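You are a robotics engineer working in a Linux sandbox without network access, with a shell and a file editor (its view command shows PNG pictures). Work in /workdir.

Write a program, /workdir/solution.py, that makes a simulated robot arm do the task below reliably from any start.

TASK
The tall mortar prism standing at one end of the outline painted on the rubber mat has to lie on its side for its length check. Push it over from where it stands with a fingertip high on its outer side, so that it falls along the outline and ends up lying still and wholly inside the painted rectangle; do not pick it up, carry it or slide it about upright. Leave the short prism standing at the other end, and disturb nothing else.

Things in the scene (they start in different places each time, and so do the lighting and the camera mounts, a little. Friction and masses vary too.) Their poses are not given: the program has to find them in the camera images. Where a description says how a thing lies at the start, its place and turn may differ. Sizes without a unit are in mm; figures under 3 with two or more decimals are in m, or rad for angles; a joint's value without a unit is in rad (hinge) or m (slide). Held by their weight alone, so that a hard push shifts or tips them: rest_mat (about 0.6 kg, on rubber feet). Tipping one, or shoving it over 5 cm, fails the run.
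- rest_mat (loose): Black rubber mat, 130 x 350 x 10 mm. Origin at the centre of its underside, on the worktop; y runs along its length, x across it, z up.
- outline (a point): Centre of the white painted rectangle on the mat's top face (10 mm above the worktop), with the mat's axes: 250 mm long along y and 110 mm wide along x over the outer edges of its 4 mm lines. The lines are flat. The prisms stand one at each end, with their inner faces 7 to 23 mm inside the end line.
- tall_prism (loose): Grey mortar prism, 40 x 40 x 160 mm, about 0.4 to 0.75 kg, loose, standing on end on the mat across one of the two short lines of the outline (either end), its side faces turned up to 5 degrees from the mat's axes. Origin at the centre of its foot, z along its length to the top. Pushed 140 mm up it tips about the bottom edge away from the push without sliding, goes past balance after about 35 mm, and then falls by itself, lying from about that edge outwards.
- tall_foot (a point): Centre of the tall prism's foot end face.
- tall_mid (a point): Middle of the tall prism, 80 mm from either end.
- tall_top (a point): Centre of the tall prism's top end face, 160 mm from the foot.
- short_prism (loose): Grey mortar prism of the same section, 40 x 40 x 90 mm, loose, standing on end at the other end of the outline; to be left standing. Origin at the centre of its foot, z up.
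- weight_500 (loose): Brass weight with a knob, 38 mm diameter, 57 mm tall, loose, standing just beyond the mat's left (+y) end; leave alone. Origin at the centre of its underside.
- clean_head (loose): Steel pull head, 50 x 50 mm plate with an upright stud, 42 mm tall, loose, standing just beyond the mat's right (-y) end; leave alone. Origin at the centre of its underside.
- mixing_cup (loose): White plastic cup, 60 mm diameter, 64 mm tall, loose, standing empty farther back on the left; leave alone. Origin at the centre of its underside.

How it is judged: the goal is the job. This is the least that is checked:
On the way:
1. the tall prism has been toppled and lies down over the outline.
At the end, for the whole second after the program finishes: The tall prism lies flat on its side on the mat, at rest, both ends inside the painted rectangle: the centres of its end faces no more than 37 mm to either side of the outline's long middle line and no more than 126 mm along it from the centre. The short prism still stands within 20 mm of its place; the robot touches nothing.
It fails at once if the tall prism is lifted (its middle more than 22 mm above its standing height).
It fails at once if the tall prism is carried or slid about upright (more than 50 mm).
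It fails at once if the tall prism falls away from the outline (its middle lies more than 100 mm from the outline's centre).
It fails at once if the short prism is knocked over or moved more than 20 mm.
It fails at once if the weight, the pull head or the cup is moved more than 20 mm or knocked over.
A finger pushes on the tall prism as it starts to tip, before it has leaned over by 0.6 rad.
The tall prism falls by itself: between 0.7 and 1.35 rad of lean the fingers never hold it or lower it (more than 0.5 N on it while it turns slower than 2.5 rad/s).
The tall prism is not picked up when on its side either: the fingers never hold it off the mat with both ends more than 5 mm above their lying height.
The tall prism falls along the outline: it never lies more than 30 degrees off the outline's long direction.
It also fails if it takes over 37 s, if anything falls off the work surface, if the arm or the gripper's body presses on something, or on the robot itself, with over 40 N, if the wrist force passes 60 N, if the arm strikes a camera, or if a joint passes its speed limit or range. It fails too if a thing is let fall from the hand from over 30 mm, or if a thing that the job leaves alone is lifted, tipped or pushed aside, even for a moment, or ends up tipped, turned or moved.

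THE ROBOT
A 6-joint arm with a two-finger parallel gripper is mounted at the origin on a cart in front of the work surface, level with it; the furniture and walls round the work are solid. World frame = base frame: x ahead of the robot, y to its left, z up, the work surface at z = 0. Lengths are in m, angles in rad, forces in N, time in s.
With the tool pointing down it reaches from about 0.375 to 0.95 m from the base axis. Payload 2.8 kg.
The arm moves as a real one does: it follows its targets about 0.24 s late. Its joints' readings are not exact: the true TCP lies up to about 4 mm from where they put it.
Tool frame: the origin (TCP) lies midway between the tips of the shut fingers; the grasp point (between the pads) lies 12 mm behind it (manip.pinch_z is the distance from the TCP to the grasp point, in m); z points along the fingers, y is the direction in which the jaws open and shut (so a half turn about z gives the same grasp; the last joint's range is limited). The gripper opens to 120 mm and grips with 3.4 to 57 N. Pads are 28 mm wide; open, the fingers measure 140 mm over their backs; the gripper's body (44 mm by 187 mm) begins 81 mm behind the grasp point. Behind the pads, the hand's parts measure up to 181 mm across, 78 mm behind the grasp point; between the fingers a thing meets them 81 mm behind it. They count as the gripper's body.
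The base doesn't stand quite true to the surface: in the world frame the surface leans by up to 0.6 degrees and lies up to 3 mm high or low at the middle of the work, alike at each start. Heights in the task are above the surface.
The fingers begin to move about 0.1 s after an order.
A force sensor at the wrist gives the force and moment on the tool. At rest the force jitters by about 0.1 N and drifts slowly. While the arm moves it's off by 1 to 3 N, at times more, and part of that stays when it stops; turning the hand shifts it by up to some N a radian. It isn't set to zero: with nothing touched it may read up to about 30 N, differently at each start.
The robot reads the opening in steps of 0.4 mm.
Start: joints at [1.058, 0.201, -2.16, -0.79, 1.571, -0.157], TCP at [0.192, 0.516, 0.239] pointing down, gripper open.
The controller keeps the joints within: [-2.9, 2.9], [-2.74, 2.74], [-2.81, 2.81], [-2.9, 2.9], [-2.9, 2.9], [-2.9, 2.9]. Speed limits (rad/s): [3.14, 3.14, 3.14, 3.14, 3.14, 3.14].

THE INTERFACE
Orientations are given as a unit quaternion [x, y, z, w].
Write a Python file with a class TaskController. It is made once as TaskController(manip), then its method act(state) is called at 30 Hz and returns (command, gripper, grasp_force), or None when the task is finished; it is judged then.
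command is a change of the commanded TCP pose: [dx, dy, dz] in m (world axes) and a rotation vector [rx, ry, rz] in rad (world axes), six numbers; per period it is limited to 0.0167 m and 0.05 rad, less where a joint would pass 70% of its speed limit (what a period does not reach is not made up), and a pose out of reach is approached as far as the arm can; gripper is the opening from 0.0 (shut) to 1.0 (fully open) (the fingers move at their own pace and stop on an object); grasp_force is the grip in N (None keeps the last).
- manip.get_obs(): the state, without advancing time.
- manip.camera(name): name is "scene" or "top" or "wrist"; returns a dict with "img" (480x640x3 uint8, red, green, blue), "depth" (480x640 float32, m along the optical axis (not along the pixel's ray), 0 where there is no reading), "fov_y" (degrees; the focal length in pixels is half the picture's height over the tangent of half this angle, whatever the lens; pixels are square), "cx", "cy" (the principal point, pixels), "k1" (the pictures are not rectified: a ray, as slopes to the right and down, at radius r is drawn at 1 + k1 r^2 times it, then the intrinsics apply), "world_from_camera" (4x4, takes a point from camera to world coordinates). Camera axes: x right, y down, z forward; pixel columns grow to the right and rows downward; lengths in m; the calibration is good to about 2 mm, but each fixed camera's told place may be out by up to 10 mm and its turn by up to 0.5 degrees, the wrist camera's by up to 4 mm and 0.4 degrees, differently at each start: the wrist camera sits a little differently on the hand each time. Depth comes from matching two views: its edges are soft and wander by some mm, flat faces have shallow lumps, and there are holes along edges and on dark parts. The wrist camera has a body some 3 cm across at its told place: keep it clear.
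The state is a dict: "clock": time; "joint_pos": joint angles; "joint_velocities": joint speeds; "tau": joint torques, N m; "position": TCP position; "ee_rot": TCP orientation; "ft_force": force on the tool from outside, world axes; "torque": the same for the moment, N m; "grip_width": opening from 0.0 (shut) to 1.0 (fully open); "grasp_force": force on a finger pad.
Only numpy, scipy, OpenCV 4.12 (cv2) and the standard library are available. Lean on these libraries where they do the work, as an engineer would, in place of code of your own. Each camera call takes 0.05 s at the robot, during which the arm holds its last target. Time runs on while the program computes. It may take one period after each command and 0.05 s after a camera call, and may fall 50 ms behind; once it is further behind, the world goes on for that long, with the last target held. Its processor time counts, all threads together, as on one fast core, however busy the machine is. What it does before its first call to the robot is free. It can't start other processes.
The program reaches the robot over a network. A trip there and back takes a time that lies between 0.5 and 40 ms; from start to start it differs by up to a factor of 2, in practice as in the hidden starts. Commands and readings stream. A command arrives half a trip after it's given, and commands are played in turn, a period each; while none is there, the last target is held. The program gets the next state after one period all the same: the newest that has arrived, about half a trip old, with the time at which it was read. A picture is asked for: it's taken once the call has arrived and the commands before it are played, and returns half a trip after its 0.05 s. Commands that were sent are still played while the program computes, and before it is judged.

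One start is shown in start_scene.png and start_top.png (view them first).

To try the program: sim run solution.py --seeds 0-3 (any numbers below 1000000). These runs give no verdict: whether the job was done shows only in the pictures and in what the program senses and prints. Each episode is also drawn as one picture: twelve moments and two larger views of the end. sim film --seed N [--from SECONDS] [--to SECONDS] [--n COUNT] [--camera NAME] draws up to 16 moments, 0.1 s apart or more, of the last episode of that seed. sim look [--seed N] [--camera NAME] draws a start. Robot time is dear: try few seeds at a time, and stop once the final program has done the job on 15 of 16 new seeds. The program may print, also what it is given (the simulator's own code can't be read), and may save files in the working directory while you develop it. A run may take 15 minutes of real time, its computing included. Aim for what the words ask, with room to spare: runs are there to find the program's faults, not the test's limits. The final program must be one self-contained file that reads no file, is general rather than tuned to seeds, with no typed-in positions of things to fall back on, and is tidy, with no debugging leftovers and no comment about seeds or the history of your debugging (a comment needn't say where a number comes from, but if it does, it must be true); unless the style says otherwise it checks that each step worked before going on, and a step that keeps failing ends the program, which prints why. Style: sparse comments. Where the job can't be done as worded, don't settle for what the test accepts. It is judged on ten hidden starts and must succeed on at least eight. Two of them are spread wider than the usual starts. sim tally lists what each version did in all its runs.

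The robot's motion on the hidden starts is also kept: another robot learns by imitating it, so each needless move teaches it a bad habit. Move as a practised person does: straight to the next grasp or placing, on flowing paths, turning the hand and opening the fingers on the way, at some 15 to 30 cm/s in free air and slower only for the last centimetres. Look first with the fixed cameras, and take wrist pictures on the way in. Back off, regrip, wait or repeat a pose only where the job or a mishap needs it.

View /workdir/start_scene.png

View /workdir/start_top.png

```bash
cd /workdir; ls -la; sim --help; sim run --help; sim look --help; sim film --help; python3 -c "import matplotlib; print('mpl')"; nproc
```

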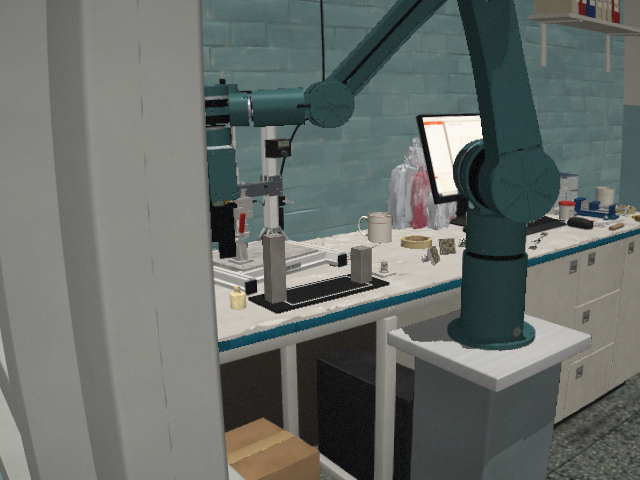

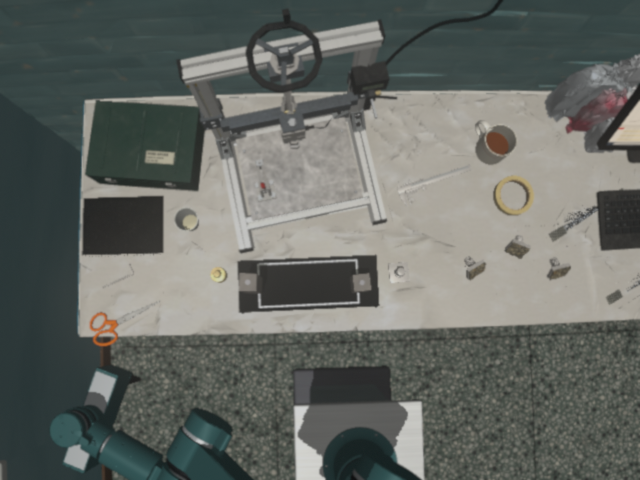

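```text
total 812
drwxr-xr-x  3 agent agent   4096 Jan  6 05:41 .
drwxr-xr-x 23 root  root    4096 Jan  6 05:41 ..
drwxr-xr-x  2 agent agent   4096 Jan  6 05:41 pics
-rw-r--r--  1 agent agent 474813 Jan  1  1970 start_scene.png
-rw-r--r--  1 agent agent 340447 Jan  1  1970 start_top.png
usage: sim [-h] {run,look,film,tally} ...

positional arguments:
  {run,look,film,tally}

options:
  -h, --help            show this help message and exit
usage: sim run [-h] [--seeds SEEDS] [--film] program

positional arguments:
  program

options:
  -h, --help     show this help message and exit
  --seeds SEEDS
  --film
usage: sim look [-h] [--seed SEED] [--camera CAMERA]

options:
  -h, --help       show this help message and exit
  --seed SEED
  --camera CAMERA
usage: sim film [-h] [--seed SEED] [--from START] [--to STOP] [--n N]
                [--camera CAMERA]

options:
  -h, --help       show this help message and exit
  --seed SEED
  --from START
  --to STOP
  --n N
  --camera CAMERA
4
Traceback (most recent call last):
  File "<string>", line 1, in <module>
    import matplotlib; print('mpl')
    ^^^^^^^^^^^^^^^^^
ModuleNotFoundError: No module named 'matplotlib'
```

```bash
cd /workdir; mkdir -p dev; cat > dev/probe.py <<'E'
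import numpy as np, pickle, time, os
class TaskController:
    def __init__(s, m):
        s.m=m
        d={n:m.camera(n) for n in ("top","scene","wrist")}
        d['obs']=m.get_obs()
        print(d['obs'], m.pinch_z, [a for a in dir(m) if not a.startswith('_')])
        for n in ("top","scene","wrist"): print(n,{k:v for k,v in d[n].items() if k not in('img','depth')})
        pickle.dump(d,open('/workdir/dev/cap_%d.pkl'%(time.time()*1000%1e9),'wb'))
    def act(s,st): return None
E
sim run dev/probe.py --seeds 0-5 | cut -c1-220 | head -120; ls dev pics
```

```text
seed 0: ran (1.46 s)
  peaks (forces smoothed over 0.04 s; joint_speed as a share of its limit): {'wrist_N': 0.04, 'joint_speed': 0.0}
  printed:
    {'clock': 0.1583, 'joint_pos': array([ 1.05759711,  0.20072825, -2.1605013 , -0.78567083,  1.57077895,
           -0.15740135]), 'joint_velocities': array([-4.73540080e-04,  1.37101853e-03, -1.70211010e-04,  9.91460459e-05,
           -5.35882070e-04, -6.29590917e-04]), 'tau': array([-8.34508760e-02, -4.05752077e+01,  2.36519107e+01, -3.84744719e+00,
            1.61541122e-03,  3.43524255e-03]), 'position': array([0.19100224, 0.51454153, 0.23752376]), 'ee_rot': array([ 0.82107572,  0.57081432, -0.00214026,  0.00104377]), 'ft_force': array([  4.48115238,   8.55464807
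    top {'fov_y': 45.00206387850311, 'cx': 319.70789684381714, 'cy': 242.65542772968138, 'k1': -0.12150401416190326, 'world_from_camera': array([[-1.72834039e-04, -9.95365648e-01,  9.61623433e-02,
             4.06312437e-01],
           [-9.99983574e-01, -3.78888503e-04, -5.71911812e-03,
             1.29179509e-01],
           [ 5.72904852e-03, -9.61617522e-02, -9.95349233e-01,
             1.43411497e+00],
           [ 0.00000000e+00,  0.00000000e+00,  0.00000000e+00,
             1.00000000e+00]])}
    scene {'fov_y': 41.11215414620468, 'cx': 315.4297961745071, 'cy': 246.46781194505922, 'k1': -0.22435858330730948, 'world_from_camera': array([[-0.58017546, -0.1761227 ,  0.79522149, -0.79033519],
           [-0.81412085,  0.15484998, -0.55966841,  0.98779934],
           [-0.02456972, -0.97211228, -0.23322532,  0.49070793],
           [ 0.        ,  0.        ,  0.        ,  1.        ]])}
    wrist {'fov_y': 66.43057816306917, 'cx': 323.4049655094808, 'cy': 244.08121269435497, 'k1': -0.032775106860064664, 'world_from_camera': array([[ 9.37449551e-01, -3.37676197e-01, -8.46352450e-02,
             2.22052736e-01],
           [-3.48120149e-01, -9.08735290e-01, -2.30244512e-01,
             5.74888005e-01],
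           [ 8.37057471e-04,  2.45305849e-01, -9.69445377e-01,
             3.98033721e-01],
           [ 0.00000000e+00,  0.00000000e+00,  0.00000000e+00,
             1.00000000e+00]])}
seed 1: ran (1.46 s)
  peaks (forces smoothed over 0.04 s; joint_speed as a share of its limit): {'wrist_N': 0.04, 'joint_speed': 0.0}
  printed:
    {'clock': 0.1583, 'joint_pos': array([ 1.05759601,  0.20072257, -2.16050731, -0.78567254,  1.57077648,
           -0.15739661]), 'joint_velocities': array([-6.61072620e-05,  5.96144431e-05,  1.72348509e-03,  1.48512536e-03,
           -1.72667019e-05,  2.33646854e-04]), 'tau': array([-8.35808446e-02, -4.05859990e+01,  2.36550630e+01, -3.84808206e+00,
            9.95181959e-03, -1.89006934e-03]), 'position': array([0.1910023 , 0.51453921, 0.23752443]), 'ee_rot': array([ 0.82107739,  0.57081192, -0.0021391 ,  0.00104458]), 'ft_force': array([ 1.24186817, -8.04670525, 
    top {'fov_y': 45.00206387850311, 'cx': 319.70789684381714, 'cy': 242.65542772968138, 'k1': -0.12150401416190326, 'world_from_camera': array([[-0.0191207 , -0.99722219,  0.07198826,  0.40113495],
           [-0.99979375,  0.01857764, -0.00820592,  0.11996603],
           [ 0.00684575, -0.07213031, -0.99737172,  1.42649925],
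           [ 0.        ,  0.        ,  0.        ,  1.        ]])}
    scene {'fov_y': 41.11215414620468, 'cx': 315.4297961745071, 'cy': 246.46781194505922, 'k1': -0.22435858330730948, 'world_from_camera': array([[-0.55917131, -0.19071685,  0.80681753, -0.77243467],
           [-0.82904647,  0.13223132, -0.54332019,  1.00734736],
           [-0.00306623, -0.97269829, -0.23205309,  0.48944671],
           [ 0.        ,  0.        ,  0.        ,  1.        ]])}
    wrist {'fov_y': 66.43057816306917, 'cx': 323.4049655094808, 'cy': 244.08121269435497, 'k1': -0.032775106860064664, 'world_from_camera': array([[ 9.37449551e-01, -3.37676197e-01, -8.46352450e-02,
             2.22046184e-01],
           [-3.48120149e-01, -9.08735290e-01, -2.30244512e-01,
             5.74891236e-01],
           [ 8.37057471e-04,  2.45305849e-01, -9.69445377e-01,
             3.98032885e-01],
           [ 0.00000000e+00,  0.00000000e+00,  0.00000000e+00,
             1.00000000e+00]])}
seed 2: ran (1.46 s)
  peaks (forces smoothed over 0.04 s; joint_speed as a share of its limit): {'wrist_N': 0.04, 'joint_speed': 0.0}
  printed:
    {'clock': 0.1583, 'joint_pos': array([ 1.05758944,  0.20072232, -2.16050782, -0.78567513,  1.57077359,
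           -0.15739894]), 'joint_velocities': array([-0.00034748,  0.00133206,  0.00058575, -0.00022277, -0.00051893,
           -0.00074945]), 'tau': array([-9.27172322e-02, -4.05949310e+01,  2.36560478e+01, -3.86161694e+00,
           -3.21580263e-03,  9.04541309e-03]), 'position': array([0.19100648, 0.51453795, 0.23752485]), 'ee_rot': array([ 0.8210786 ,  0.57081019, -0.00213742,  0.00104537]), 'ft_force': array([ -0.41580266,  -3.01586994
    top {'fov_y': 45.00206387850311, 'cx': 319.70789684381714, 'cy': 242.65542772968138, 'k1': -0.12150401416190326, 'world_from_camera': array([[-2.99710623e-02, -9.95020309e-01,  9.50595626e-02,
             3.90942337e-01],
           [-9.99547864e-01,  3.00643213e-02, -4.51307141e-04,
             1.10671912e-01],
           [-2.40884146e-03, -9.50301090e-02, -9.95471484e-01,
             1.45988631e+00],
           [ 0.00000000e+00,  0.00000000e+00,  0.00000000e+00,
             1.00000000e+00]])}
    scene {'fov_y': 41.11215414620468, 'cx': 315.4297961745071, 'cy': 246.46781194505922, 'k1': -0.22435858330730948, 'world_from_camera': array([[-0.56543472, -0.1972846 ,  0.80085102, -0.79627793],
           [-0.82478716,  0.13157938, -0.5499209 ,  0.99074215],
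           [ 0.00311544, -0.97147602, -0.23711735,  0.49532677],
           [ 0.        ,  0.        ,  0.        ,  1.        ]])}
    wrist {'fov_y': 66.43057816306917, 'cx': 323.4049655094808, 'cy': 244.08121269435497, 'k1': -0.032775106860064664, 'world_from_camera': array([[ 9.37449551e-01, -3.37676197e-01, -8.46352450e-02,
             2.22041052e-01],
           [-3.48120149e-01, -9.08735290e-01, -2.30244512e-01,
             5.74890175e-01],
           [ 8.37057471e-04,  2.45305849e-01, -9.69445377e-01,
             3.98033812e-01],
           [ 0.00000000e+00,  0.00000000e+00,  0.00000000e+00,
             1.00000000e+00]])}
seed 3: ran (1.46 s)
  peaks (forces smoothed over 0.04 s; joint_speed as a share of its limit): {'wrist_N': 0.04, 'joint_speed': 0.0}
  printed:
    {'clock': 0.1583, 'joint_pos': array([ 1.05759648,  0.20072386, -2.16050844, -0.78567573,  1.57077803,
           -0.15740112]), 'joint_velocities': array([ 2.25692990e-05,  3.92579601e-04, -2.90498146e-04,  1.89650388e-03,
           -6.29997500e-04, -3.32667349e-05]), 'tau': array([-8.61865782e-02, -4.05880623e+01,  2.36543922e+01, -3.85200506e+00,
           -1.27250093e-04,  6.80098158e-03]), 'position': array([0.19100177, 0.51453955, 0.23752384]), 'ee_rot': array([ 0.82107597,  0.57081397, -0.00213909,  0.00104372]), 'ft_force': array([3.93772109, 0.1734258 , 0.
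    top {'fov_y': 45.00206387850311, 'cx': 319.70789684381714, 'cy': 242.65542772968138, 'k1': -0.12150401416190326, 'world_from_camera': array([[-0.01232991, -0.99675763,  0.07951228,  0.40572207],
           [-0.99991961,  0.01205572, -0.00392756,  0.11046931],
           [ 0.00295625, -0.07955431, -0.99682615,  1.45394739],
           [ 0.        ,  0.        ,  0.        ,  1.        ]])}
    scene {'fov_y': 41.11215414620468, 'cx': 315.4297961745071, 'cy': 246.46781194505922, 'k1': -0.22435858330730948, 'world_from_camera': array([[-0.5540492 , -0.20272116,  0.80742406, -0.78541949],
           [-0.83200398,  0.10191114, -0.5453288 ,  1.00334109],
           [ 0.02826418, -0.97391902, -0.22512859,  0.49981683],
           [ 0.        ,  0.        ,  0.        ,  1.        ]])}
    wrist {'fov_y': 66.43057816306917, 'cx': 323.4049655094808, 'cy': 244.08121269435497, 'k1': -0.032775106860064664, 'world_from_camera': array([[ 9.37449551e-01, -3.37676197e-01, -8.46352450e-02,
             2.22050279e-01],
           [-3.48120149e-01, -9.08735290e-01, -2.30244512e-01,
             5.74890239e-01],
           [ 8.37057471e-04,  2.45305849e-01, -9.69445377e-01,
             3.98032959e-01],
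           [ 0.00000000e+00,  0.00000000e+00,  0.00000000e+00,
             1.00000000e+00]])}
seed 4: ran (1.46 s)
  peaks (forces smoothed over 0.04 s; joint_speed as a share of its limit): {'wrist_N': 0.04, 'joint_speed': 0.0}
  printed:
    {'clock': 0.1583, 'joint_pos': array([ 1.05759967,  0.20073094, -2.1605055 , -0.78567697,  1.57077904,
           -0.15740133]), 'joint_velocities': array([ 1.88830546e-04, -1.19466816e-04, -1.84288957e-04,  1.31693647e-03,
           -6.89666230e-04, -8.35765347e-05]), 'tau': array([-9.53871854e-02, -4.05863078e+01,  2.36439859e+01, -3.84231453e+00,
            6.73571253e-03, -2.49106921e-04]), 'position': array([0.19100047, 0.51454126, 0.2375216 ]), 'ee_rot': array([ 0.821075  ,  0.57081536, -0.00214061,  0.0010439 ]), 'ft_force': array([-10.03124924,  -1.06319864
    top {'fov_y': 45.00206387850311, 'cx': 319.70789684381714, 'cy': 242.65542772968138, 'k1': -0.12150401416190326, 'world_from_camera': array([[-0.03546204, -0.99453194,  0.0982276 ,  0.40414084],
           [-0.99932879,  0.03438522, -0.0126343 ,  0.11756989],
           [ 0.00918764, -0.0986097 , -0.99508377,  1.42135637],
           [ 0.        ,  0.        ,  0.        ,  1.        ]])}
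    scene {'fov_y': 41.11215414620468, 'cx': 315.4297961745071, 'cy': 246.46781194505922, 'k1': -0.22435858330730948, 'world_from_camera': array([[-0.5661669 , -0.20894164,  0.7973697 , -0.77934588],
           [-0.82419563,  0.12880955, -0.55146139,  1.01300222],
           [ 0.01251442, -0.9694078 , -0.24513649,  0.51466252],
           [ 0.        ,  0.        ,  0.        ,  1.        ]])}
    wrist {'fov_y': 66.43057816306917, 'cx': 323.4049655094808, 'cy': 244.08121269435497, 'k1': -0.032775106860064664, 'world_from_camera': array([[ 9.37449551e-01, -3.37676197e-01, -8.46352450e-02,
             2.22044581e-01],
           [-3.48120149e-01, -9.08735290e-01, -2.30244512e-01,
             5.74892137e-01],
           [ 8.37057471e-04,  2.45305849e-01, -9.69445377e-01,
dev:
cap_214136303.pkl
cap_214136335.pkl
cap_214136446.pkl
cap_214136538.pkl
cap_214143127.pkl
cap_214143453.pkl
probe.py

pics:
```

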